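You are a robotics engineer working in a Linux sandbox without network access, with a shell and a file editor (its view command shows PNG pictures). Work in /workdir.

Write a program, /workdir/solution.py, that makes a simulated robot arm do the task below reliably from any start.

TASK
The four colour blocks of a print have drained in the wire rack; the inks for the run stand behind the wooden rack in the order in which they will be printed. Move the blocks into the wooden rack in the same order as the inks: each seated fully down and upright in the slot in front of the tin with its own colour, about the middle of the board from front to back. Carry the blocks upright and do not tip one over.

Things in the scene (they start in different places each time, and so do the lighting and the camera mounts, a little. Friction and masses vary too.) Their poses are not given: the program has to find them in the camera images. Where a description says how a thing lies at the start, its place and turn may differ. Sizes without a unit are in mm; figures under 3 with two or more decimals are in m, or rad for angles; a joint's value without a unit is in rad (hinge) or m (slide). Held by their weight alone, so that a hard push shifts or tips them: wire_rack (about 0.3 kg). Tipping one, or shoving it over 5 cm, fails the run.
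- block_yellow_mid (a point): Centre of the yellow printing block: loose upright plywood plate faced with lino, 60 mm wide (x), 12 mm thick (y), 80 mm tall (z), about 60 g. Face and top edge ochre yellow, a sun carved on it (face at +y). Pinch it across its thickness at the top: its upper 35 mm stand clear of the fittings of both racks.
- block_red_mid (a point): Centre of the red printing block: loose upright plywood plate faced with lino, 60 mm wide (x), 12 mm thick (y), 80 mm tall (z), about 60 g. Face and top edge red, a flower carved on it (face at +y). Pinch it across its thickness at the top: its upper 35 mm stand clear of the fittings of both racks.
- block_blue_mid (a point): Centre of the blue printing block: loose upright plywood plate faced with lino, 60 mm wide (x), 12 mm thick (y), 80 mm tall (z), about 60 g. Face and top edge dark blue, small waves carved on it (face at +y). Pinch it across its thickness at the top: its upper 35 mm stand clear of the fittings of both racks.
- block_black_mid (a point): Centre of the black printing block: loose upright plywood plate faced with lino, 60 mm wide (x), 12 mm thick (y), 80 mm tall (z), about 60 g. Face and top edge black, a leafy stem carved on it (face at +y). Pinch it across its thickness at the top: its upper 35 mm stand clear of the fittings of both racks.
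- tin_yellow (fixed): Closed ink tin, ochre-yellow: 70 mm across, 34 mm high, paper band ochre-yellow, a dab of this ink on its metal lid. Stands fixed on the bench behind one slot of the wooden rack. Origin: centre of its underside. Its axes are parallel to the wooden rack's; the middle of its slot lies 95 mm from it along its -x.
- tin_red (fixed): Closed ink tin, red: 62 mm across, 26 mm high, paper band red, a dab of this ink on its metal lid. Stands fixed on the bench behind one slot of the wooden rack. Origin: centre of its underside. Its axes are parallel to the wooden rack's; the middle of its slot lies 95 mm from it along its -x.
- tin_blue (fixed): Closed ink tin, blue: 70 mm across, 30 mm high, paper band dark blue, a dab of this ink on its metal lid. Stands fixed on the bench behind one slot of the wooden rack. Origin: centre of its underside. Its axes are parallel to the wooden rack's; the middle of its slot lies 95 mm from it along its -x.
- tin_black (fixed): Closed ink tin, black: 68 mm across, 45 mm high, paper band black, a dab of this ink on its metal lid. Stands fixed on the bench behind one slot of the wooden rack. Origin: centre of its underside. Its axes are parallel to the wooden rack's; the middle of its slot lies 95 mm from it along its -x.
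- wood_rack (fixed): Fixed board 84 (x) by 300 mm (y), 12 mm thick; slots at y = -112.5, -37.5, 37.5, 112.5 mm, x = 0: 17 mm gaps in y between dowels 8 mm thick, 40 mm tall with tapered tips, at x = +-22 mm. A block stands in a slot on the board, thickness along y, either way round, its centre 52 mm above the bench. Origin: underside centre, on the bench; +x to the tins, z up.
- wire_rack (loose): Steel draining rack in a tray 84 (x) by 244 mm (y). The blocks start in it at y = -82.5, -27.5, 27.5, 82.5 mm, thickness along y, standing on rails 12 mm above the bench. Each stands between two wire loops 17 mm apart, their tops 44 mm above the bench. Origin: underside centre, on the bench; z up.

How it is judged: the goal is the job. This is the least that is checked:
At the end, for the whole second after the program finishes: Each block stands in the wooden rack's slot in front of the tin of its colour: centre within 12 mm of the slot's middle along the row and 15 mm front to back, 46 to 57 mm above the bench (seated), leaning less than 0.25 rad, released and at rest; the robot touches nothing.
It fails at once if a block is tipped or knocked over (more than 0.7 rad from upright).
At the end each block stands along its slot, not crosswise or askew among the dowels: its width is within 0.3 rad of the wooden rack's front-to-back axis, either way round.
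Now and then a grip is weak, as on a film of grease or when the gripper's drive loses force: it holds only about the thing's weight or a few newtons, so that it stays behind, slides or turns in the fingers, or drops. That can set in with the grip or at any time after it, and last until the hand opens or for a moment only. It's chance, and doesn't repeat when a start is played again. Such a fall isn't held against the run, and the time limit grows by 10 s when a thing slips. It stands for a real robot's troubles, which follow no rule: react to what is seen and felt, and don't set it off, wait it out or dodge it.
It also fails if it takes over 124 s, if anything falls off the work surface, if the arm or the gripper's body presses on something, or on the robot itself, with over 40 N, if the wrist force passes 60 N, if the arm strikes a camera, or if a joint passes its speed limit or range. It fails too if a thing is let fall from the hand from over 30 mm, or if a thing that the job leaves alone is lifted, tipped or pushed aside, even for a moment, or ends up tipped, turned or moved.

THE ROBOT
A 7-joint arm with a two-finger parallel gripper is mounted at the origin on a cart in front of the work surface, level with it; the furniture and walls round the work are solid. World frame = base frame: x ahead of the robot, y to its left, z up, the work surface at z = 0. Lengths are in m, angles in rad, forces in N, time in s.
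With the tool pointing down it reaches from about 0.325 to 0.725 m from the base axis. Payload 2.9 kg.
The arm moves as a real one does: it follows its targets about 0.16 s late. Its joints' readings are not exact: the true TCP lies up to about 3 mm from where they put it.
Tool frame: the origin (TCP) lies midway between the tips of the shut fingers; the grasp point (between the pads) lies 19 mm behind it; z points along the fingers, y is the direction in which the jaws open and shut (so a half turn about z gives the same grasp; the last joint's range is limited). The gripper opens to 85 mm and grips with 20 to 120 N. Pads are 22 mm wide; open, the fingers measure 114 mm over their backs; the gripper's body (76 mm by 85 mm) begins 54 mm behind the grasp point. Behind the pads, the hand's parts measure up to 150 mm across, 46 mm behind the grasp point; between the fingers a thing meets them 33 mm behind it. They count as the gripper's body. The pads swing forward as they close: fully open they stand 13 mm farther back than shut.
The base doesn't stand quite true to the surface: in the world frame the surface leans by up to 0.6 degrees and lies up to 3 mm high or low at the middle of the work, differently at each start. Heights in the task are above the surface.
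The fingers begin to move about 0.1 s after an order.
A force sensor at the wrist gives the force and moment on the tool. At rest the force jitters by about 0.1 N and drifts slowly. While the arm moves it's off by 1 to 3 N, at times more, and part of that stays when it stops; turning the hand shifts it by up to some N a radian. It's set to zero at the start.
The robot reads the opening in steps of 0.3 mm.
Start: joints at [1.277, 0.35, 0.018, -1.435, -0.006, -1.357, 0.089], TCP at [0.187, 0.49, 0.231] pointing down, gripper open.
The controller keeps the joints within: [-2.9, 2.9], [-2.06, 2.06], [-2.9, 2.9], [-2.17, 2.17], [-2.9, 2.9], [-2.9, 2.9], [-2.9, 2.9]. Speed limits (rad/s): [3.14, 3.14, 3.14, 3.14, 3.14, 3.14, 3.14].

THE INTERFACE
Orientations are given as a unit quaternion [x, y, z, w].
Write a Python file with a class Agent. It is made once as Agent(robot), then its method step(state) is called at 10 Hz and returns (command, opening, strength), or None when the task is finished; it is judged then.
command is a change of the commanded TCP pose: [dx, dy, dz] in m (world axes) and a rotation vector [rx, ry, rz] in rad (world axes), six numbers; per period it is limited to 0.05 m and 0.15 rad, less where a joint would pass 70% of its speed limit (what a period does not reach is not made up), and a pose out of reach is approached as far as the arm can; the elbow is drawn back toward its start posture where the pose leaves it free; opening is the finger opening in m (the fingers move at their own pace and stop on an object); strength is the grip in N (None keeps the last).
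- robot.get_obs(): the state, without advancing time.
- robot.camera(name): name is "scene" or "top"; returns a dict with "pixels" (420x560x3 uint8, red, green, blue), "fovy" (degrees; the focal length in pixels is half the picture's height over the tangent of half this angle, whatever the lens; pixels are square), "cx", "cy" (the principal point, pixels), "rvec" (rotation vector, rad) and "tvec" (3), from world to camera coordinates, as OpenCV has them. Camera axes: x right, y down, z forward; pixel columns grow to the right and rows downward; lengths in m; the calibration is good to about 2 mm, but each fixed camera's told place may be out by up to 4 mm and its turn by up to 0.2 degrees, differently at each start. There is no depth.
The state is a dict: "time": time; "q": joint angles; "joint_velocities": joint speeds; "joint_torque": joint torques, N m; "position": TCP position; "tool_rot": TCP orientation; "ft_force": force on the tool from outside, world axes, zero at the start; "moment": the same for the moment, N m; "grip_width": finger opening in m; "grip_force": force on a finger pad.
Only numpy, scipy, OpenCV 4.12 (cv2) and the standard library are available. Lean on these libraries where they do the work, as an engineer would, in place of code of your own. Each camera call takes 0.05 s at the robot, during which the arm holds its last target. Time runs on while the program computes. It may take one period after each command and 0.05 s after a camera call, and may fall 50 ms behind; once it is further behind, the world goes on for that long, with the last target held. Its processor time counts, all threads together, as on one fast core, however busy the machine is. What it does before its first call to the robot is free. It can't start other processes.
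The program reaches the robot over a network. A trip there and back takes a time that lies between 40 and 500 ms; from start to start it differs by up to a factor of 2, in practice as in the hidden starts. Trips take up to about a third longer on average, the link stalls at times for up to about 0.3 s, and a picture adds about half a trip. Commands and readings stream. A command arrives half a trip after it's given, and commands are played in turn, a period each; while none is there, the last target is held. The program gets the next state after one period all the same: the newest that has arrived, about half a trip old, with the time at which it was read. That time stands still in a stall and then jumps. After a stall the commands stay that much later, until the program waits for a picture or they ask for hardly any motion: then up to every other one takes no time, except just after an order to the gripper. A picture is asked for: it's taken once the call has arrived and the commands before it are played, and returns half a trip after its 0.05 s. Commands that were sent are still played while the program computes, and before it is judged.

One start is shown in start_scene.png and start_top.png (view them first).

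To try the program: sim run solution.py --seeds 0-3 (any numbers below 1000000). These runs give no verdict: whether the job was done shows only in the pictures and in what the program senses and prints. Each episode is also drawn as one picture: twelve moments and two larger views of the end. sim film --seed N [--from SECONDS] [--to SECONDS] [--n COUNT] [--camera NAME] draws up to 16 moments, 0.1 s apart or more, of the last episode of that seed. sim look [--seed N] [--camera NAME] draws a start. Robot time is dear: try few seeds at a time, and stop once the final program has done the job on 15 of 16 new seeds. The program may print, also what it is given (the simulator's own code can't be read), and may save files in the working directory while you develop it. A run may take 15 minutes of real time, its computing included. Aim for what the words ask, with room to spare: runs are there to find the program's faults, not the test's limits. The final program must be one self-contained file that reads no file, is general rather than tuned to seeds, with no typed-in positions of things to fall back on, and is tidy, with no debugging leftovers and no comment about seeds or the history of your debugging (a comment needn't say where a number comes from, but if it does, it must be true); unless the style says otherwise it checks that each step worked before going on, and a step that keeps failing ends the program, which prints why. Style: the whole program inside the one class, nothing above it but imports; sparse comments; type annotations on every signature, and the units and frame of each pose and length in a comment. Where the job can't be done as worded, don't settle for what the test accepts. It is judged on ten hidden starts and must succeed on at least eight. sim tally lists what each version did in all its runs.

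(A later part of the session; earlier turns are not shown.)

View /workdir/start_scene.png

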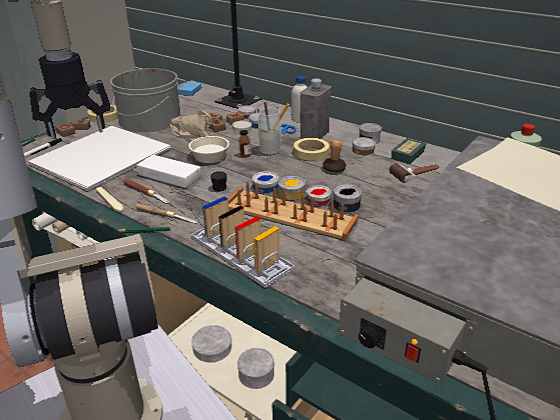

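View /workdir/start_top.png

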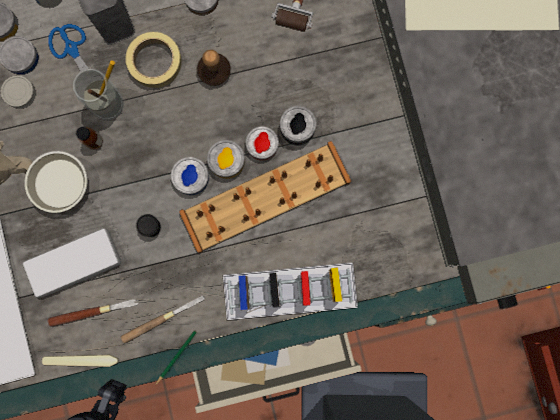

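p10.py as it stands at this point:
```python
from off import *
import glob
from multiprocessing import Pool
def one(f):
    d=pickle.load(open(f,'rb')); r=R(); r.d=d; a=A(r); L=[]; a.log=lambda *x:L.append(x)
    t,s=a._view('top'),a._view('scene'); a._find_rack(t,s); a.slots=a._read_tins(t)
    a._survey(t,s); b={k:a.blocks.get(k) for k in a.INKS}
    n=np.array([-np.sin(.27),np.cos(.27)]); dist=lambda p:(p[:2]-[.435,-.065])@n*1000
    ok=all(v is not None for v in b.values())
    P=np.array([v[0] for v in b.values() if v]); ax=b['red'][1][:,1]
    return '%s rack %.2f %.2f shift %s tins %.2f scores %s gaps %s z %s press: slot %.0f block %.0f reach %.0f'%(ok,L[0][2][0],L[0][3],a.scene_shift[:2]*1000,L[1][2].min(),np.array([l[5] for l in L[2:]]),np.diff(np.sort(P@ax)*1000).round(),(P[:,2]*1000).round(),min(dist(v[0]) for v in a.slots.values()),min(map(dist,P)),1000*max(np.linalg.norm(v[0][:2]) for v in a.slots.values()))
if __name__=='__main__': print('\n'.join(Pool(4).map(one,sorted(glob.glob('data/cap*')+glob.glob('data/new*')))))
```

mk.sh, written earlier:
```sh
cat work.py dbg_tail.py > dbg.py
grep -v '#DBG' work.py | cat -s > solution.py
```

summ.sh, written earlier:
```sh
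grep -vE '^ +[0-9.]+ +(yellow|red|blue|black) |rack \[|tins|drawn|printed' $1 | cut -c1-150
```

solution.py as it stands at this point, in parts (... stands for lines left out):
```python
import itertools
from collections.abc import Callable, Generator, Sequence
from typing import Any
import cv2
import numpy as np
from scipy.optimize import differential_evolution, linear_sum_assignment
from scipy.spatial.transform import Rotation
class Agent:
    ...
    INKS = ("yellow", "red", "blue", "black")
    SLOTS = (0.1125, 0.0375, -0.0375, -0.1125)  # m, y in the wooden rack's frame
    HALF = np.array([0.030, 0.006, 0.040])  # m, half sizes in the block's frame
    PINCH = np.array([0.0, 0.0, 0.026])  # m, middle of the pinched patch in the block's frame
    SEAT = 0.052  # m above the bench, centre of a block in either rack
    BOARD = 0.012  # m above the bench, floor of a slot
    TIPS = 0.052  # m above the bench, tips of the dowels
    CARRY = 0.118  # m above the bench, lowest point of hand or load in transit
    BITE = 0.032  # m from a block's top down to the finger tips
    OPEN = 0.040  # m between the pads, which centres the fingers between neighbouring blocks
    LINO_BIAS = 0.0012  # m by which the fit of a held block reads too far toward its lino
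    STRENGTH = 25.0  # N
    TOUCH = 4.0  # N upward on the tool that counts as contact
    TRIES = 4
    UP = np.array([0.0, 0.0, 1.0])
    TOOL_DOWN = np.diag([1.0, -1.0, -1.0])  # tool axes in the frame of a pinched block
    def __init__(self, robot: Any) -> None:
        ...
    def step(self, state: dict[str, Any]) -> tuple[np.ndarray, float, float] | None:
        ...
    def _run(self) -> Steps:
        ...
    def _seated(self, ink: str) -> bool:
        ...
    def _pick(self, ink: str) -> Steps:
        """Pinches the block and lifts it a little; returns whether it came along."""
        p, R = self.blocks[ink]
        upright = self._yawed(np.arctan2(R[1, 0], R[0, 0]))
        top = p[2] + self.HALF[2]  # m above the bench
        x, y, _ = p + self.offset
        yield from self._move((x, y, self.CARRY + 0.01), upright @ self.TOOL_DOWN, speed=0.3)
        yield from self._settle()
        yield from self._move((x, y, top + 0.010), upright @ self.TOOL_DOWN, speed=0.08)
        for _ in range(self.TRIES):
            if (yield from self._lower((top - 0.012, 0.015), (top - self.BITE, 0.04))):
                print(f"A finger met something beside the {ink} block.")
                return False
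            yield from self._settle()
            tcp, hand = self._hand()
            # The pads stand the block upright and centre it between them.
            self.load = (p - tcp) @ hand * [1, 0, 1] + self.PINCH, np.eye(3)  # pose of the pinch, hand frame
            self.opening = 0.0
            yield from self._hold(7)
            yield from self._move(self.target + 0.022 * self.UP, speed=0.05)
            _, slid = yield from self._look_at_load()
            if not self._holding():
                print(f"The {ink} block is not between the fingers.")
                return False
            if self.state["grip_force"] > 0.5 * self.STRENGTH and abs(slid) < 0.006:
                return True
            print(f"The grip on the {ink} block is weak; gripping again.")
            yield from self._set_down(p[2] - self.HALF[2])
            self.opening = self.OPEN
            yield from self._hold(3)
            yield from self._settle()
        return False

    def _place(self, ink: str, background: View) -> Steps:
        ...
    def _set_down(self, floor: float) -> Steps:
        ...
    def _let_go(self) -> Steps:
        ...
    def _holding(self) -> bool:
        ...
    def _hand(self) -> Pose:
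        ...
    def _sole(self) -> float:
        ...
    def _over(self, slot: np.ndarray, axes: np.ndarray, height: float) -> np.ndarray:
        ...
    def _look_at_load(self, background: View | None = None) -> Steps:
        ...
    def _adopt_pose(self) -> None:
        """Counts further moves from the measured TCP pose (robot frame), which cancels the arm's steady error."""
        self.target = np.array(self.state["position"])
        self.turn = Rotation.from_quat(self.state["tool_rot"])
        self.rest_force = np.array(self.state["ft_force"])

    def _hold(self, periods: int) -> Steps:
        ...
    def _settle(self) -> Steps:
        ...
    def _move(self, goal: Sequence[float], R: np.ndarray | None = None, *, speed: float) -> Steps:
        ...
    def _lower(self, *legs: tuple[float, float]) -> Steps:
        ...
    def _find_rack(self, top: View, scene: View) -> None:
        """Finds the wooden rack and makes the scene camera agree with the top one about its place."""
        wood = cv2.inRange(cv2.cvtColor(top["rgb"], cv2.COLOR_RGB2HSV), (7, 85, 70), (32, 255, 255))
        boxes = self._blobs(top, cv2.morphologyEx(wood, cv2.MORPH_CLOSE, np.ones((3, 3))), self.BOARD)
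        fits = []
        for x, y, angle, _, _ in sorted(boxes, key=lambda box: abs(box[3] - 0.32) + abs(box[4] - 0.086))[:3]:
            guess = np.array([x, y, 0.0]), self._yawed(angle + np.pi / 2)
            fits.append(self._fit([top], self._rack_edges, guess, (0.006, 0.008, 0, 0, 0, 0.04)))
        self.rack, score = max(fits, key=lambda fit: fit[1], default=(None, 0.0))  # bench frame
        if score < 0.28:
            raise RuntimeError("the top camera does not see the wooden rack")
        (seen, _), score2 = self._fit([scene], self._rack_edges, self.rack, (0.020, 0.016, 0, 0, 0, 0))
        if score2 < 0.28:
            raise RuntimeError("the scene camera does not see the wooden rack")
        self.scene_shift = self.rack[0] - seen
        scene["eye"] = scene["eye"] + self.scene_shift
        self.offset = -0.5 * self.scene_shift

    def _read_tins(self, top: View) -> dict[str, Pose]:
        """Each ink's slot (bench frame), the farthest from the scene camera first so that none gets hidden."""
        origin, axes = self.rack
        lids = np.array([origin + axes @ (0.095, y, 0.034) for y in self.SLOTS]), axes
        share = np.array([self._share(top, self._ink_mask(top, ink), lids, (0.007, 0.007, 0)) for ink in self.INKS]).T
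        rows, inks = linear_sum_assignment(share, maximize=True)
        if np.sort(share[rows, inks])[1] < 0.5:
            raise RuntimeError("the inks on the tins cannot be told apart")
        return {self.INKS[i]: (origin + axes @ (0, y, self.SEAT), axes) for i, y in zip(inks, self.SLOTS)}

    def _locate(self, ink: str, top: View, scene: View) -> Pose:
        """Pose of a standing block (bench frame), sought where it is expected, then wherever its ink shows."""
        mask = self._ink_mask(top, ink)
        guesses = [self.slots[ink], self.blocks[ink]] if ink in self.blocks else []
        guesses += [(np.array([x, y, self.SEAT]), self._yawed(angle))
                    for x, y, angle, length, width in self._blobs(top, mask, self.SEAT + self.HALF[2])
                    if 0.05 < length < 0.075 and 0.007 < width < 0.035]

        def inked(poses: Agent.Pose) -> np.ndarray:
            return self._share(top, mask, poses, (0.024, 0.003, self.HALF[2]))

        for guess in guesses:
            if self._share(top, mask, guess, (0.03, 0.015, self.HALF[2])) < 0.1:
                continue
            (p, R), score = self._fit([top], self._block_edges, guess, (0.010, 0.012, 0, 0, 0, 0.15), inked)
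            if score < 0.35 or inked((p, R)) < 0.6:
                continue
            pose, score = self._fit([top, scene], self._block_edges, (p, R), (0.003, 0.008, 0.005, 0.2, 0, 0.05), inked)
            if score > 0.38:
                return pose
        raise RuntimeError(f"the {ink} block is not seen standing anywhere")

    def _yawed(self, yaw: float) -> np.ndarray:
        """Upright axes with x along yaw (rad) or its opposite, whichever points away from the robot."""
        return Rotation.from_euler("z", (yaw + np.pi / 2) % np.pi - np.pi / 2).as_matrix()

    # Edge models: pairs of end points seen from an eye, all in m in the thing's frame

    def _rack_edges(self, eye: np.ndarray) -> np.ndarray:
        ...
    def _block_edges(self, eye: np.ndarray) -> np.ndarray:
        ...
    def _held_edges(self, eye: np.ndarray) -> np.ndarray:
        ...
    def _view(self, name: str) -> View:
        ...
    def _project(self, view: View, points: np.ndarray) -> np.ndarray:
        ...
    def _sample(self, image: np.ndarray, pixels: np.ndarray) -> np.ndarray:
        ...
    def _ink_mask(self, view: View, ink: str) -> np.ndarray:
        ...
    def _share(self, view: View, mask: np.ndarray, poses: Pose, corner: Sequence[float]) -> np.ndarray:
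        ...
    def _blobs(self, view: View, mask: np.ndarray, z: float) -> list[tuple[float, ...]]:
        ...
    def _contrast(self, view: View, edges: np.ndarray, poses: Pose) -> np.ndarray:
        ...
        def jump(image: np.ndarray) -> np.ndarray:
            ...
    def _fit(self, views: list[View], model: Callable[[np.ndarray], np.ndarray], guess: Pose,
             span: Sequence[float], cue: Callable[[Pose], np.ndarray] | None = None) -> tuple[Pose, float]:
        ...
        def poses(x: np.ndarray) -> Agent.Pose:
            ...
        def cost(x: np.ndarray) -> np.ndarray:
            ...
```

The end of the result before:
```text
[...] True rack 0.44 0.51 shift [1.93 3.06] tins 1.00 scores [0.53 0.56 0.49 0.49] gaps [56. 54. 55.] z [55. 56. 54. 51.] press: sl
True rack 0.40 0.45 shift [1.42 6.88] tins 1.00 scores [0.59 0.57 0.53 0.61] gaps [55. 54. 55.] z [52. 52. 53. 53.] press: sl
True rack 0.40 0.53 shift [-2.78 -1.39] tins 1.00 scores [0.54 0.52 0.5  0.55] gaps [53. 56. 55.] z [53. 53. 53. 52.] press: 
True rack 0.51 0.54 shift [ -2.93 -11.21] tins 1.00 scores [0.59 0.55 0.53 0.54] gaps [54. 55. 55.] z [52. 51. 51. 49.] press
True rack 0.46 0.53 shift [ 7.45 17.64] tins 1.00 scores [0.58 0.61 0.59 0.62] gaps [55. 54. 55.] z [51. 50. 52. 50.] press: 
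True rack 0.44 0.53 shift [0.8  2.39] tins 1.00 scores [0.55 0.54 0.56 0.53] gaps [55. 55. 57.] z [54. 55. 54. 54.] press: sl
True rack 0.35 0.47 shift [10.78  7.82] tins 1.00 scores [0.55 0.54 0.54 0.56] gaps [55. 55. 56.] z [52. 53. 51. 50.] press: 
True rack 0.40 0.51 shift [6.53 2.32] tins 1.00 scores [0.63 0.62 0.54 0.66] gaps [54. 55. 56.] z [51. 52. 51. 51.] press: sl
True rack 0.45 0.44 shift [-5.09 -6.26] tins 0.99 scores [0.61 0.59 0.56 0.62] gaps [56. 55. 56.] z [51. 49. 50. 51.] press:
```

```bash
cd /workdir; export OMP_NUM_THREADS=1; python3 - <<'E'
s=open('/workdir/work.py').read()
def rep(a,b):
    global s
    assert s.count(a)==1,a
    s=s.replace(a,b)
rep('''            if score > 0.36:
                return pose
        return None
''','''            if score > best_score:
                best, best_score = pose, score
            if score > 0.47:
                break
        return best
''')
rep("        for guess in guesses:\n","        best, best_score = None, 0.38\n        for guess in guesses:\n")
rep("        upright = self._yawed(np.arctan2(R[1, 0], R[0, 0]))\n","        tool = self._upright(R) @ self.TOOL_DOWN\n")
s=s.replace("upright @ self.TOOL_DOWN","tool")
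rep("self._yawed(np.arctan2(pose[1][1, 0], pose[1][0, 0]))","self._upright(pose[1])")
rep("    def _yawed(",'''    def _upright(self, R: np.ndarray) -> np.ndarray:
        return self._yawed(np.arctan2(R[1, 0], R[0, 0]))

    def _yawed(''')
rep("x, y, _ = p + 0.015 * R[:, 2] + self.offset\n","x, y, _ = p + 0.015 * R[:, 2] + self.offset  # m, robot frame; allows for a leaning block\n")
rep("        self.offset = -0.5 * self.scene_shift","        self.offset = -0.5 * self.scene_shift  # until a held block is seen, trust both cameras alike")
rep("        self.rest_force = np.array(self.state[\"ft_force\"])","        self.rest_force = np.array(self.state[\"ft_force\"])  # N, robot frame")
rep('''        lids = np.array([origin + axes @ (0.095, y, 0.034) for y in self.SLOTS]), axes''','''        lids = np.array([origin + axes @ (0.095, y, 0.034) for y in self.SLOTS]), axes  # bench frame''')
rep('''        corner = np.array([np.copysign(self.HALF[0], (scene["eye"] - guess[0]) @ guess[1][:, 0]), 0, self.HALF[2]]) - self.PINCH
''','''        near = np.copysign(self.HALF[0], (scene["eye"] - guess[0]) @ guess[1][:, 0])
        corner = np.array([near, 0, self.HALF[2]]) - self.PINCH  # m from the pinch, block's frame
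''')
rep('''            for self.opening in (0.026, 0.021, 0.018, 0.016, 0.014, 0.012, 0.010, 0.0):  # m; a fast close jolts the wrist
''','''            for opening in (0.026, 0.021, 0.018, 0.016, 0.014, 0.012, 0.010, 0.0):  # m; a fast close jolts the wrist
                self.opening = opening
''')
open('/workdir/work.py','w').write(s)
E
sh mk.sh; python3 p10.py | cut -c1-5 | uniq -c; cat solution.py; awk 'length>130' solution.py
```

```bash
cd /workdir; sim run dbg.py --seeds 13,14,15,16 > r2.txt; sh summ.sh r2.txt
```

```text
     36 True 
import itertools
from collections.abc import Callable, Generator, Sequence
from typing import Any

import cv2
import numpy as np
from scipy.optimize import differential_evolution, linear_sum_assignment
from scipy.spatial.transform import Rotation

class Agent:
    """Moves the printing blocks from the wire rack to the slots in front of their inks.

    Lengths are in m, angles in rad, forces in N. A pose is (position, rotation matrix).
    Robot frame: the world frame as the joints' readings give it; TCP poses are in it.
    Bench frame: the world frame as the top camera gives it; things' poses are in it.
    """

    Pose = tuple[np.ndarray, np.ndarray]
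    View = dict[str, np.ndarray]
    Steps = Generator[np.ndarray, None, Any]  # yields TCP commands (m, rad; robot frame)

    INKS = ("yellow", "red", "blue", "black")
    SLOTS = (0.1125, 0.0375, -0.0375, -0.1125)  # m, y in the wooden rack's frame
    SPACING = 0.055  # m between the blocks in the wire rack
    HALF = np.array([0.030, 0.006, 0.040])  # m, half sizes in the block's frame
    PINCH = np.array([0.0, 0.0, 0.026])  # m, middle of the pinched patch in the block's frame
    SEAT = 0.052  # m above the bench, centre of a block in either rack
    BOARD = 0.012  # m above the bench, floor of a slot
    TIPS = 0.052  # m above the bench, tips of the dowels
    CARRY = 0.118  # m above the bench, lowest point of hand or load in transit
    BITE = 0.032  # m from a block's top down to the finger tips
    OPEN = 0.036  # m between the pads: room for the block and for its neighbours
    LINO_BIAS = 0.0012  # m by which the fit of a held block reads too far toward its lino
    STRENGTH = 25.0  # N
    TOUCH = 4.0  # N upward on the tool that counts as contact
    TRIES = 4
    UP = np.array([0.0, 0.0, 1.0])
    TOOL_DOWN = np.diag([1.0, -1.0, -1.0])  # tool axes in the frame of a pinched block

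    def __init__(self, robot: Any) -> None:
        self.robot = robot
        self.opening = self.OPEN
        self.scene_shift = np.zeros(3)  # m, moves the scene camera's told place into the bench frame
        self.offset = np.zeros(3)  # m, robot frame minus bench frame
        self.push = np.zeros(3)  # N, robot frame: force met in the last descent
        self.blocks: dict[str, Agent.Pose] = {}  # centres, bench frame
        self.script = self._run()

    def step(self, state: dict[str, Any]) -> tuple[np.ndarray, float, float] | None:
        self.state = state
        try:
            return next(self.script), self.opening, self.STRENGTH
        except StopIteration:
            print("All four blocks stand in their slots.")
        except RuntimeError as error:
            print("Giving up:", error)
        return None

    # The job

    def _run(self) -> Steps:
        self._adopt_pose()
        lookout = self.target, self.turn.as_matrix()  # TCP, robot frame: clear of both cameras' views
        top, scene = self._view("top"), self._view("scene")
        self._find_rack(top, scene)
        self.slots = self._read_tins(top)  # ink -> pose of the seated block, bench frame
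        tries = dict.fromkeys(self.slots, 0)
        while True:
            self._survey(top, scene)
            ink = next((ink for ink in self.slots if ink in self.blocks and not self._seated(ink)), None)
            if ink is None:
                break
            if tries[ink] == self.TRIES:
                raise RuntimeError(f"the {ink} block is not in its slot after {self.TRIES} tries")
            tries[ink] += 1
            if (yield from self._pick(ink)):
                yield from self._place(ink, scene)
            yield from self._let_go()
            yield from self._move(*lookout, speed=0.35)
            top, scene = self._view("top"), self._view("scene")
        missing = [ink for ink in self.slots if ink not in self.blocks]
        if missing:
            raise RuntimeError(f"not seen standing anywhere, perhaps fallen over: {', '.join(missing)}")

    def _seated(self, ink: str) -> bool:
        """The dowels leave a block whose top is this near its place no room to be outside the slot."""
        block, slot = self.blocks[ink], self.slots[ink]
        miss = (self._crest(block) - self._crest(slot)) @ slot[1]  # m, wooden rack's frame
        return bool((np.abs(miss) < [0.010, 0.011, 0.007]).all() and abs(block[1][:, 0] @ slot[1][:, 0]) > np.cos(0.2))

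    def _pick(self, ink: str) -> Steps:
        """Pinches the block and lifts it a little; returns whether it came along."""
        p, R = self.blocks[ink]
        tool = self._upright(R) @ self.TOOL_DOWN
        top = p[2] + self.HALF[2]  # m above the bench
        x, y, _ = p + 0.015 * R[:, 2] + self.offset  # m, robot frame; allows for a leaning block
        yield from self._move((x, y, self.CARRY + 0.01), tool, speed=0.3)
        yield from self._settle()
        yield from self._move((x, y, top + 0.010), tool, speed=0.08)
        for _ in range(self.TRIES):
            if (yield from self._lower((top - 0.012, 0.015), (top - self.BITE, 0.04))):
                print(f"A finger met something beside the {ink} block.")
                return False
            yield from self._settle()
            tcp, hand = self._hand()
            # The pads stand the block upright and centre it between them.
            self.load = (p - tcp) @ hand * [1, 0, 1] + self.PINCH, np.eye(3)  # pose of the pinch, hand frame
            for opening in (0.026, 0.021, 0.018, 0.016, 0.014, 0.012, 0.010, 0.0):  # m; a fast close jolts the wrist
                self.opening = opening
                yield from self._hold(1)
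            yield from self._hold(4)
            yield from self._move(self.target + 0.022 * self.UP, speed=0.05)
            _, slid = yield from self._look_at_load(ink)
            if not self._holding():
                print(f"The {ink} block is not between the fingers.")
                return False
            if self.state["grip_force"] > 0.8 * self.STRENGTH and slid > -0.007:
                return True
            print(f"The grip on the {ink} block is weak; gripping again.")
            yield from self._set_down(p[2] - self.HALF[2])
            self.opening = self.OPEN
            yield from self._hold(3)
            yield from self._settle()
        return False

    def _place(self, ink: str, background: View) -> Steps:
        """Carries the block to its slot and lowers it until it is seated."""
        slot, axes = self.slots[ink]
        tool = axes @ self.TOOL_DOWN
        yield from self._move(self.target + (self.CARRY - self._sole()) * self.UP, speed=0.12)
        yield from self._move(self._over(slot, axes, self.CARRY), tool, speed=0.2)
        for attempt in range(self.TRIES):
            yield from self._move(self._over(slot, axes, self.TIPS + 0.024), tool, speed=0.08)
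            aside, _ = yield from self._look_at_load(ink, background)
            if not self._holding():
                print(f"The {ink} block has slipped out of the fingers.")
                return
            if attempt == 0 and abs(aside) > 0.003:
                continue
            yield from self._move(self._over(slot, axes, self.TIPS + 0.008), tool, speed=0.04)
            if (yield from self._set_down(self.BOARD)) or not self._holding():
                return
            print(f"The {ink} block caught on the dowels.")
            slot = slot + 0.002 * np.sign(self.push @ axes[:, 1]) * axes[:, 1]
        raise RuntimeError(f"the {ink} block cannot be lined up with its slot")

    def _set_down(self, floor: float) -> Steps:
        """Lowers the block onto a floor (m above the bench), slowly past the tips; returns whether it got there."""
        reach = self.target[2] - self._sole()  # m from the block's underside up to the TCP
        legs = (self.TIPS - 0.012, 0.02), (floor + 0.008, 0.05), (floor - 0.007, 0.008)
        touched = yield from self._lower(*[(height + reach, speed) for height, speed in legs])
        return not touched or self.state["position"][2] - reach < floor + 0.012

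    def _let_go(self) -> Steps:
        self.opening = self.OPEN
        yield from self._hold(5)
        yield from self._move((*self.target[:2], max(self.target[2], self.CARRY + 0.03)), speed=0.12)

    # The load

    def _holding(self) -> bool:
        return 0.008 < self.state["grip_width"] < 0.016

    def _hand(self) -> Pose:
        """The hand frame (at the TCP, z up, y across the pads) in the bench frame."""
        return self.target - self.offset, self.turn.as_matrix() @ self.TOOL_DOWN

    def _sole(self) -> float:
        """Height of the held block's lowest corner, m above the bench."""
        (tcp, hand), (pinch, R) = self._hand(), self.load
        return tcp[2] + hand[2] @ (pinch - R @ self.PINCH) - np.abs((hand @ R)[2]) @ self.HALF

    def _over(self, slot: np.ndarray, axes: np.ndarray, height: float) -> np.ndarray:
        """TCP position (m, robot frame) that holds the block over a slot (bench frame), height m above the bench."""
        pinch, R = self.load
        x, y, _ = slot + self.offset - axes @ (pinch - R @ self.PINCH)
        return np.array([x, y, self.target[2] + height - self._sole()])

    def _look_at_load(self, ink: str, background: View | None = None) -> Steps:
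        """Measures the held block; returns how far it is seen off its expected y and z (m, hand frame)."""
        scene = yield from self._settle()
        if background is not None:
            scene["background"] = background["soft"]
        (tcp, hand), (pinch, R) = self._hand(), self.load
        (p, seen), score = self._fit_held(ink, scene, (tcp + hand @ pinch, hand @ R))
        _, aside, slid = (p - tcp) @ hand - pinch - [0, self.LINO_BIAS, 0]
        if score < 0.25 or not self._holding():
            return 0.0, 0.0
        # A block cannot shift across the pads, so a sideways miss is calibration error.
        self.offset = self.offset - 0.6 * aside * hand[:, 1] * [1, 1, 0]
        self.load = pinch + slid * self.UP, hand.T @ seen
        return aside, slid

    # Motion

    def _adopt_pose(self) -> None:
        """Counts further moves from the measured TCP pose (robot frame), which cancels the arm's steady error."""
        self.target = np.array(self.state["position"])
        self.turn = Rotation.from_quat(self.state["tool_rot"])
        self.rest_force = np.array(self.state["ft_force"])  # N, robot frame

    def _hold(self, periods: int) -> Steps:
        for _ in range(periods):
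            yield np.zeros(6)

    def _settle(self) -> Steps:
        """Returns a scene view of the arm at rest; a picture waits for the commands before it."""
        yield from self._hold(5)
        scene = self._view("scene")
        self.state = self.robot.get_obs()
        self._adopt_pose()
        return scene

    def _move(self, goal: Sequence[float], R: np.ndarray | None = None, *, speed: float) -> Steps:
        """Moves the TCP smoothly to a pose (m, robot frame) at a mean speed in m/s."""
        shift = np.asarray(goal) - self.target
        twist = np.zeros(3) if R is None else (Rotation.from_matrix(R) * self.turn.inv()).as_rotvec()
        periods = 2 + int(10 * max(np.linalg.norm(shift) / speed, np.linalg.norm(twist) / 0.7))
        for share in np.diff(0.5 - 0.5 * np.cos(np.linspace(0, np.pi, periods + 1))):
            self.target = self.target + share * shift
            self.turn = Rotation.from_rotvec(share * twist) * self.turn
            yield share * np.r_[shift, twist]

    def _lower(self, *legs: tuple[float, float]) -> Steps:
        """Lowers the TCP by legs of (z in m, robot frame; speed in m/s); on contact it eases off and returns True."""
        read_at = None
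        for z, speed in legs:
            while self.target[2] > z + 1e-6:
                self.push = self.state["ft_force"] - self.rest_force
                touched = self.push[2] > self.TOUCH
                if touched:
                    rise = max(0.0, self.state["position"][2] - self.target[2] - 0.0005)
                elif self.state["time"] == read_at:  # the link has stalled
                    rise = 0.0
                else:
                    rise = -min(0.1 * speed, self.target[2] - z)
                read_at = self.state["time"]
                self.target = self.target + rise * self.UP
                yield np.r_[rise * self.UP, 0, 0, 0]
                if touched:
                    return True
        return False

    # Finding things

    def _find_rack(self, top: View, scene: View) -> None:
        """Finds the wooden rack and makes the scene camera agree with the top one about its place."""
        wood = cv2.inRange(cv2.cvtColor(top["rgb"], cv2.COLOR_RGB2HSV), (7, 85, 70), (32, 255, 255))
        boxes = self._blobs(top, cv2.morphologyEx(wood, cv2.MORPH_CLOSE, np.ones((5, 5))), 15, self.BOARD)
        fits = []
        for x, y, angle, _, _ in sorted(boxes, key=lambda box: abs(box[3] - 0.32) + abs(box[4] - 0.086))[:3]:
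            guess = np.array([x, y, 0.0]), self._yawed(angle + np.pi / 2)
            fits.append(self._fit([top], self._rack_edges, guess, (0.006, 0.008, 0, 0, 0, 0.04)))
        self.rack, score = max(fits, key=lambda fit: fit[1], default=(None, 0.0))  # bench frame
        if score < 0.24:
            raise RuntimeError("the top camera does not see the wooden rack")
        (seen, _), score = self._fit([scene], self._rack_edges, self.rack, (0.028, 0.022, 0, 0, 0, 0))
        if score < 0.2:
            raise RuntimeError("the scene camera does not see the wooden rack")
        self.scene_shift = self.rack[0] - seen
        scene["eye"] = scene["eye"] + self.scene_shift
        self.offset = -0.5 * self.scene_shift  # until a held block is seen, trust both cameras alike

    def _read_tins(self, top: View) -> dict[str, Pose]:
        """Each ink's slot (bench frame), the farthest from the scene camera first so that none gets hidden."""
        origin, axes = self.rack
        lids = np.array([origin + axes @ (0.095, y, 0.034) for y in self.SLOTS]), axes  # bench frame
        share = np.array([self._share(top, self._ink_mask(top, ink), lids, (0, 0, 0), (0.007, 0.007, 0)) for ink in self.INKS]).T
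        rows, inks = linear_sum_assignment(share, maximize=True)
        if np.sort(share[rows, inks])[1] < 0.5:
            raise RuntimeError("the inks on the tins cannot be told apart")
        return {self.INKS[i]: (origin + axes @ (0, y, self.SEAT), axes) for i, y in zip(inks, self.SLOTS)}

    def _survey(self, top: View, scene: View) -> None:
        for ink in self.INKS:
            pose = self._locate(ink, top, scene)
            if pose is None:
                self.blocks.pop(ink, None)
            else:
                self.blocks[ink] = pose

    def _locate(self, ink: str, top: View, scene: View) -> Pose | None:
        """Pose of a standing block (bench frame), sought where expected, where its ink shows and beside others."""
        mask = self._ink_mask(top, ink)
        guesses = [self.slots[ink], self.blocks[ink]] if ink in self.blocks else []
        guesses += [(np.array([x, y, self.SEAT]), self._yawed(angle))
                    for x, y, angle, length, width in self._blobs(top, mask, 3, self.SEAT + self.HALF[2])
                    if 0.05 < length < 0.075 and 0.007 < width < 0.04]
        guesses += [(p + side * self.SPACING * R[:, 1], R) for p, R in self.blocks.values() for side in (-1, 1)]

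        def inked(poses: Agent.Pose) -> np.ndarray:
            return self._share(top, mask, poses, self.HALF * self.UP, (0.024, 0.003, 0))

        best, best_score = None, 0.38
        for guess in guesses:
            if self._share(top, mask, guess, self.HALF * self.UP, (0.024, 0.012, 0)) < 0.1:
                continue
            pose, score = self._fit([top], self._block_edges, guess, (0.010, 0.014, 0, 0.25, 0, 0.15), inked)
            if score < 0.35 or inked(pose) < 0.75:
                continue
            upright = self._crest(pose) - self.HALF * self.UP, self._upright(pose[1])
            pose, score = self._fit([top, scene], self._block_edges, upright, (0.003, 0.010, 0.014, 0.25, 0, 0.05), inked)
            if score > best_score:
                best, best_score = pose, score
            if score > 0.47:
                break
        return best

    def _fit_held(self, ink: str, scene: View, guess: Pose) -> tuple[Pose, float]:
        """Pose of a held block's pinch (bench frame) and its score."""
        mask = self._ink_mask(scene, ink)
        near = np.copysign(self.HALF[0], (scene["eye"] - guess[0]) @ guess[1][:, 0])
        corner = np.array([near, 0, self.HALF[2]]) - self.PINCH  # m from the pinch, block's frame

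        def ink_above_plywood(poses: Agent.Pose) -> np.ndarray:
            above = self._share(scene, mask, poses, corner * [0.65, 1, 1], (0.006, 0.002, 0))
            below = self._share(scene, mask, poses, corner - [0, 0.003, 0.006], (0, 0.001, 0.003))
            return above - below

        return self._fit([scene], self._held_edges, guess, (0, 0.010, 0.025, 0, 0.25, 0), ink_above_plywood)

    def _crest(self, block: Pose) -> np.ndarray:
        """Middle of a block's top edge (m, bench frame)."""
        return block[0] + self.HALF[2] * block[1][:, 2]

    def _upright(self, R: np.ndarray) -> np.ndarray:
        return self._yawed(np.arctan2(R[1, 0], R[0, 0]))

    def _yawed(self, yaw: float) -> np.ndarray:
        """Upright axes with x along yaw (rad) or its opposite, whichever points away from the robot."""
        return Rotation.from_euler("z", (yaw + np.pi / 2) % np.pi - np.pi / 2).as_matrix()

    # Edge models: pairs of end points seen from an eye, all in m in the thing's frame

    def _rack_edges(self, eye: np.ndarray) -> np.ndarray:
        sides = [[(x, y - 0.0375, self.BOARD), (x, y + 0.0375, self.BOARD)] for x in (-0.042, 0.042) for y in self.SLOTS]
        stripes = [[(-0.038, y + d, self.BOARD), (0.038, y + d, self.BOARD)] for y in self.SLOTS for d in (-0.006, 0.006)]
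        radius = 0.004 * np.cross(eye, self.UP) / np.linalg.norm(eye[:2])
        dowels = [np.array([(x, y + d, 0.014), (x, y + d, 0.044)]) + side * radius
                  for x, y, d, side in itertools.product((-0.022, 0.022), self.SLOTS, (-0.0125, 0.0125), (-1, 1))]
        return np.array(sides + stripes + dowels)

    def _block_edges(self, eye: np.ndarray) -> np.ndarray:
        near = np.copysign(self.HALF[0], eye[0])
        edges = [[(near, 0.003, -self.HALF[2]), (near, 0.003, self.HALF[2])]]  # seam between lino and plywood
        for axes, signs in itertools.product(([0, 1], [0, 2], [1, 2]), itertools.product((-1, 1), repeat=2)):
            if (eye[axes] * signs > self.HALF[axes]).any():
                edge = np.array([-self.HALF, self.HALF])
                edge[:, axes] = self.HALF[axes] * signs
                edges.append(edge)
        return np.array(edges)

    def _held_edges(self, eye: np.ndarray) -> np.ndarray:
        """The edges that the fingers leave in sight, measured from the pinch."""
        edges = self._block_edges(eye)
        behind = (edges[..., 2] > 0) & (edges[..., 0] * eye[0] < 0)
        on_top = (edges[..., 2] > 0).all(axis=1, keepdims=True)
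        edges[behind & on_top, 0] *= -0.4
        edges[behind & ~on_top, 2] = 0.010
        return edges[~behind.all(axis=1)] - self.PINCH

    # Pictures

    def _view(self, name: str) -> View:
        """A picture with the camera's place ("eye", m, bench frame) and its map from rays to pixels."""
        shot = self.robot.camera(name)
        rgb = shot["pixels"]
        focal = rgb.shape[0] / 2 / np.tan(np.radians(shot["fovy"]) / 2)
        R = Rotation.from_rotvec(shot["rvec"]).as_matrix()
        return {
            "rgb": rgb,
            "soft": cv2.GaussianBlur(np.sqrt(rgb.astype(np.float32)), (0, 0), 0.5),
            "lens": np.array([[focal, 0, shot["cx"]], [0, focal, shot["cy"]], [0, 0, 1]]) @ R,
            "eye": -R.T @ shot["tvec"] + (self.scene_shift if name == "scene" else 0),
        }

    def _project(self, view: View, points: np.ndarray) -> np.ndarray:
        """Pixels of points given in m in the bench frame."""
        rays = (points - view["eye"]) @ view["lens"].T
        return rays[..., :2] / rays[..., 2:]

    def _sample(self, image: np.ndarray, pixels: np.ndarray) -> np.ndarray:
        grid = pixels.reshape(-1, *pixels.shape[-2:]).astype(np.float32, copy=False)
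        values = cv2.remap(image, grid, None, cv2.INTER_LINEAR, borderMode=cv2.BORDER_REPLICATE)
        return values.reshape(*pixels.shape[:-1], -1)

    def _ink_mask(self, view: View, ink: str) -> np.ndarray:
        h, s, v = cv2.split(cv2.cvtColor(view["rgb"], cv2.COLOR_RGB2HSV))
        if ink == "yellow":
            return (h > 15) & (h < 36) & (s > 165) & (v > 70)
        if ink == "red":
            return ((h < 6) | (h > 172)) & (s > 130) & (v > 50)
        if ink == "blue":
            return (h > 104) & (h < 128) & (s > 90) & (v > 35)
        return (v < 0.7 * np.median(v[::4, ::4])) & (v * (s / 255) < 15)

    def _share(self, view: View, mask: np.ndarray, poses: Pose, centre: Sequence[float], half: Sequence[float]) -> np.ndarray:
        """How much of a patch the mask covers; poses in the bench frame, the patch in m in their frame."""
        grid = centre + np.array(list(itertools.product((-1, -0.33, 0.33, 1), (-1, 0, 1), (-1, 1)))) * half
        pixels = self._project(view, grid @ poses[1].swapaxes(-1, -2) + poses[0][..., None, :])
        return self._sample(mask.astype(np.float32), pixels).mean(axis=(-2, -1))

    def _blobs(self, view: View, mask: np.ndarray, thinnest: int, z: float) -> list[tuple[float, ...]]:
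        """Boxes (x, y, direction, length, width; m and rad, bench frame) round the blobs at height z (m).

        Parts under thinnest pixels across are left out.
        """
        disc = cv2.getStructuringElement(cv2.MORPH_ELLIPSE, (thinnest, thinnest))
        solid = cv2.morphologyEx(mask.astype(np.uint8), cv2.MORPH_OPEN, disc)
        boxes = []
        for contour in cv2.findContours(solid, cv2.RETR_LIST, cv2.CHAIN_APPROX_NONE)[0]:
            if len(contour) >= 30:
                rays = np.c_[contour[:, 0], np.ones(len(contour))] @ np.linalg.inv(view["lens"]).T
                points = view["eye"] + rays * (z - view["eye"][2]) / rays[:, 2:]
                centre, size, angle = cv2.minAreaRect(points[:, :2].astype(np.float32))
                boxes.append((*centre, np.radians(angle + 90 * (size[0] < size[1])), max(size), min(size)))
        return boxes

    def _contrast(self, view: View, edges: np.ndarray, poses: Pose) -> np.ndarray:
        """For each of many poses (bench frame), how sharply the colour changes across the edges, 0 to 1."""
        corners = edges.reshape(-1, 3) @ poses[1].transpose(0, 2, 1) + poses[0][:, None]
        first, last = self._project(view, corners).reshape(len(corners), -1, 2, 2).transpose(2, 0, 1, 3)
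        length = np.linalg.norm(last - first, axis=-1, keepdims=True) + 1e-9
        across = ((last - first)[..., ::-1] * [0.7, -0.7] / length).astype(np.float32)
        points = np.linspace(0.9 * first + 0.1 * last, 0.1 * first + 0.9 * last, 8, dtype=np.float32)

        def jump(image: np.ndarray) -> np.ndarray:
            return (self._sample(image, points + across) - self._sample(image, points - across)).mean(axis=0)

        now = jump(view["soft"])
        size = np.linalg.norm(now, axis=-1)
        if "background" in view:
            size = np.minimum(size, np.linalg.norm(now - jump(view["background"]), axis=-1))
        return np.average(size / (size + 3.0), axis=1, weights=length.mean(axis=0).ravel())

    def _fit(self, views: list[View], model: Callable[[np.ndarray], np.ndarray], guess: Pose,
             span: Sequence[float], cue: Callable[[Pose], np.ndarray] | None = None) -> tuple[Pose, float]:
        """Best pose (bench frame) and its score within span (3 shifts in m, 3 turns in rad; the guess's axes).

        A cue rates poses from 0 to 1 by other evidence than edges.
        """
        p, R = guess
        span = np.array(span)
        free = span > 0
        edges = [model((view["eye"] - p) @ R) for view in views]

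        def poses(x: np.ndarray) -> Agent.Pose:
            change = np.zeros((x.shape[1], 6))
            change[:, free] = x.T * span[free]
            return p + change[:, :3] @ R.T, R @ Rotation.from_rotvec(change[:, 3:]).as_matrix()

        def cost(x: np.ndarray) -> np.ndarray:
            tried = poses(x)
            contrast = np.mean([self._contrast(view, e, tried) for view, e in zip(views, edges)], axis=0)
            doubt = 0.0 if cue is None else 0.2 * np.maximum(0.9 - cue(tried), 0.0)
            return 0.02 * (x ** 2).sum(axis=0) + doubt - contrast

        start = np.random.default_rng(0).uniform(-1, 1, (free.sum(), 1000))
        start *= np.linspace(0, 1, 1000) ** 0.3
        best = differential_evolution(cost, [(-1, 1)] * free.sum(), init=start.T[np.argsort(cost(start))[:50]],
                                      strategy="randtobest1bin", maxiter=30, tol=0.003, polish=False,
                                      vectorized=True, updating="deferred", rng=0)
        ps, Rs = poses(best.x[:, None])
        return (ps[0], Rs[0]), -best.fun
```

```text
seed 13: ran (77.28 s, 0.95 s of it while the program computed)
  peaks (forces smoothed over 0.04 s; joint_speed as a share of its limit): {'wrist_N': 12.23, 'joint_speed': 0.26}
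    /workdir/data/run_d26aae.pkl
    7.3 grip black 0.0116 25.2618 [ 0.29  1.14 -0.9 ]
    8.7   load 1.1083 -0.868 -0.0003 0.451 [-1.55  0.17 -0.  ] 25.3443 [ 0.72  0.42 -0.68]
    12.1   load 0.0542 2.7589 -0.0277 0.5524 [-1.45 -0.49 -0.  ] 25.336 [ 0.62  0.06 -0.8 ]
    15.8   seat True 11.8913 [-0.43  0.25  4.29] 26.6681
    26.6 grip yellow 0.0116 24.8816 [ 0.48  0.21 -0.52]
    28.0   load -0.534 2.4987 -0.0353 0.4459 [-1.44 -0.52  0.  ] 24.8817 [ 0.65  0.36 -0.44]
    31.1   load -0.8874 -1.2969 0.039 0.4333 [-1.49 -0.2   0.  ] 24.8756 [ 0.47  0.13 -0.47]
    34.4   seat True 12.4339 [-0.44  0.77  6.36] 26.4164
    44.8 grip red 0.0116 25.7879 [-0.12  0.74  4.55]
    46.1   load 0.0128 0.9108 -0.0066 0.4092 [-1.67  0.3   0.  ] 25.0469 [ 0.72 -0.02 -0.76]
    49.2   load -0.3848 0.4172 0.0277 0.457 [-1.67  0.29  0.  ] 25.035 [ 0.58  0.14 -0.47]
    52.9   seat True 10.8773 [-0.44  0.48  4.95] 26.3761
    63.4 grip blue 0.0116 25.4002 [0.1  0.42 2.03]
    64.8   load -0.2804 -0.2849 0.0268 0.4352 [-1.75  0.51  0.  ] 25.0705 [ 0.29  0.35 -0.65]
    68.5   load 0.8648 2.037 -0.0526 0.4768 [-1.77  0.67  0.  ] 25.0722 [ 0.34  0.13 -0.78]
    72.1   seat True 11.3787 [-0.51  0.44  5.46] 26.4383
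    All four blocks stand in their slots.
seed 14: ran (73.65 s, 0.88 s of it while the program computed)
  peaks (forces smoothed over 0.04 s; joint_speed as a share of its limit): {'wrist_N': 13.0, 'joint_speed': 0.25}
    /workdir/data/run_1ace9e.pkl
    6.7 grip red 0.0116 25.2311 [ 0.47 -0.57 -0.87]
    8.0   load 2.2167 2.1093 -0.0453 0.3536 [ 0.85 -0.25 -0.  ] 25.28 [-0.08  0.27 -0.96]
    11.1   load 3.4201 -2.7738 0.0346 0.3571 [ 1.5  -1.41  0.  ] 25.2904 [-0.12  0.43 -0.54]
    12.0   load 1.5204 0.9332 0.0211 0.3589 [ 2.46 -3.22  0.  ] 25.2884 [-0.02  0.22 -0.79]
    15.9   seat True 10.7126 [-0.38 -0.68  7.25] 26.8861
    25.4 grip yellow 0.0116 25.3298 [-0.5   0.29  1.42]
    26.8   load -1.7534 0.6191 -0.0493 0.3854 [ 2.89 -4.03  0.  ] 25.0123 [ 0.05 -0.04 -0.95]
    30.1   load -0.4791 0.6856 0.0263 0.3793 [ 2.41 -3.09  0.  ] 25.0118 [-0.08  0.16 -0.78]
    33.7   seat True 12.1543 [-0.49  0.39  6.2 ] 26.4779
    43.5 grip black 0.0116 25.303 [0.15 0.02 1.63]
    44.9   load -0.2839 1.2594 -0.0432 0.4711 [ 2.27 -2.84  0.  ] 25.0083 [-0.07  0.2  -0.94]
    48.0   load -0.3422 -1.0225 0.0218 0.4121 [ 2.19 -2.69  0.  ] 24.9852 [ 0.19 -0.11 -0.69]
    51.5   seat True 11.3909 [-0.31  0.62  5.47] 26.3794
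    61.3 grip blue 0.0116 25.5588 [-0.16  0.48  3.74]
    62.6   load 0.6203 1.0019 -0.0486 0.4151 [ 2.09 -2.51  0.  ] 24.916 [ 0.3  -0.39 -0.83]
    65.6   load -0.6427 0.7286 0.0147 0.4029 [ 2.27 -2.84  0.  ] 24.9233 [-0.11 -0.1  -0.8 ]
    69.0   seat True 13.1705 [-0.67 -0.02  8.01] 26.6112
    All four blocks stand in their slots.
seed 15: ran (76.97 s, 1.93 s of it while the program computed)
  peaks (forces smoothed over 0.04 s; joint_speed as a share of its limit): {'wrist_N': 15.38, 'joint_speed': 0.26}
    /workdir/data/run_ef38df.pkl
    7.5 grip red 0.0116 25.3325 [-0.04 -0.16 -0.37]
    9.0   load 0.2738 -1.2105 -0.0302 0.4977 [ 0.39 -3.33 -0.  ] 25.3331 [ 0.02 -0.02 -0.42]
    13.0   load -2.6137 3.6992 0.0068 0.5349 [ 0.48 -3.47  0.  ] 25.2895 [ 0.04 -0.26 -0.35]
    16.6   seat True 13.6136 [0.05 0.29 6.25] 26.7827
    26.5 grip black 0.0116 25.6138 [-0.22  0.53  2.1 ]
    27.8   load -0.7394 -0.4232 -0.0492 0.5442 [ 0.03 -1.97  0.  ] 25.2757 [-0.1   0.24 -0.09]
    31.3   load 0.9952 -0.9335 0.0319 0.5284 [-0.21 -1.6   0.  ] 25.2644 [-0.01  0.05  0.18]
    34.9   seat True 11.8703 [-0.72  0.08  9.37] 26.8543
    45.4 grip blue 0.0116 25.4077 [ 0.24 -0.4   2.86]
    46.6   load -1.5303 -0.1654 -0.0069 0.4958 [-0.04 -2.17  0.  ] 24.9505 [ 0.04  0.12 -0.66]
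    49.8   load 0.9627 0.4742 0.0139 0.4869 [-0.55 -1.41  0.  ] 24.9639 [ 0.09 -0.18 -0.29]
    53.5   seat True 10.7103 [-0.13  0.6   6.41] 26.3673
    63.4 grip yellow 0.0116 25.2061 [ 0.32 -0.1   0.8 ]
    64.7   load 1.5248 1.3894 -0.0354 0.4782 [-0.39 -1.96  0.  ] 25.1372 [ 0.03  0.16 -0.13]
    68.1   load -0.0016 -0.2666 -0.0056 0.5251 [ 0.11 -2.73  0.  ] 25.0679 [ 0.16  0.07 -0.25]
    71.9   seat True 10.2665 [-0.3   0.38  6.9 ] 26.6142
    All four blocks stand in their slots.
seed 16: ran (73.28 s, 0.68 s of it while the program computed)
  peaks (forces smoothed over 0.04 s; joint_speed as a share of its limit): {'wrist_N': 11.24, 'joint_speed': 0.25}
    /workdir/data/run_1fcdc4.pkl
    7.0 grip red 0.0116 25.5799 [-0.23 -0.08 -0.75]
    8.4   load -0.6311 2.8911 -0.0285 0.4382 [ 2.96  3.91 -0.  ] 25.6067 [-0.03 -0.07 -0.66]
    11.5   load -0.7863 0.2864 0.0084 0.4433 [ 2.88  4.28 -0.  ] 25.6037 [ 0.04  0.18 -0.92]
    15.1   seat True 11.7593 [-0.4   0.02  4.35] 26.6056
    24.8 grip black 0.0116 25.2775 [-0.22  0.04 -0.65]
    26.1   load 0.8982 3.734 -0.055 0.4917 [2.71 4.72 0.  ] 25.2648 [-0.33  0.06 -0.93]
    29.4   load -1.3538 1.3637 0.0586 0.4878 [2.81 4.19 0.  ] 25.2476 [-0.35  0.07 -0.62]
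    32.6   seat True 13.5163 [-0.11 -0.09  4.02] 26.3061
    42.5 grip blue 0.0116 25.8725 [-0.79  0.05  4.  ]
    43.8   load -0.7583 -1.5139 0.0101 0.4623 [2.52 4.95 0.  ] 32.0473 [-0.33  0.2  -0.48]
    47.3   load -2.1718 3.0079 -0.0379 0.4495 [2.44 5.4  0.  ] 32.0891 [-0.14  0.21  0.01]
    50.5   seat True 14.8572 [-1.86 -1.97  7.75] 33.7888
    60.4 grip yellow 0.0116 25.8925 [-0.48  0.15  4.41]
    61.6   load 2.5752 2.5075 -0.0347 0.4484 [1.98 6.62 0.  ] 25.1606 [-0.45  0.25 -0.83]
    64.9   load -0.4228 0.6776 0.0252 0.4498 [2.31 5.11 0.  ] 25.1601 [-0.31  0.22 -0.42]
    68.4   seat True 12.611 [-0.87  0.25  6.36] 26.6487
    All four blocks stand in their slots.
4 run
```

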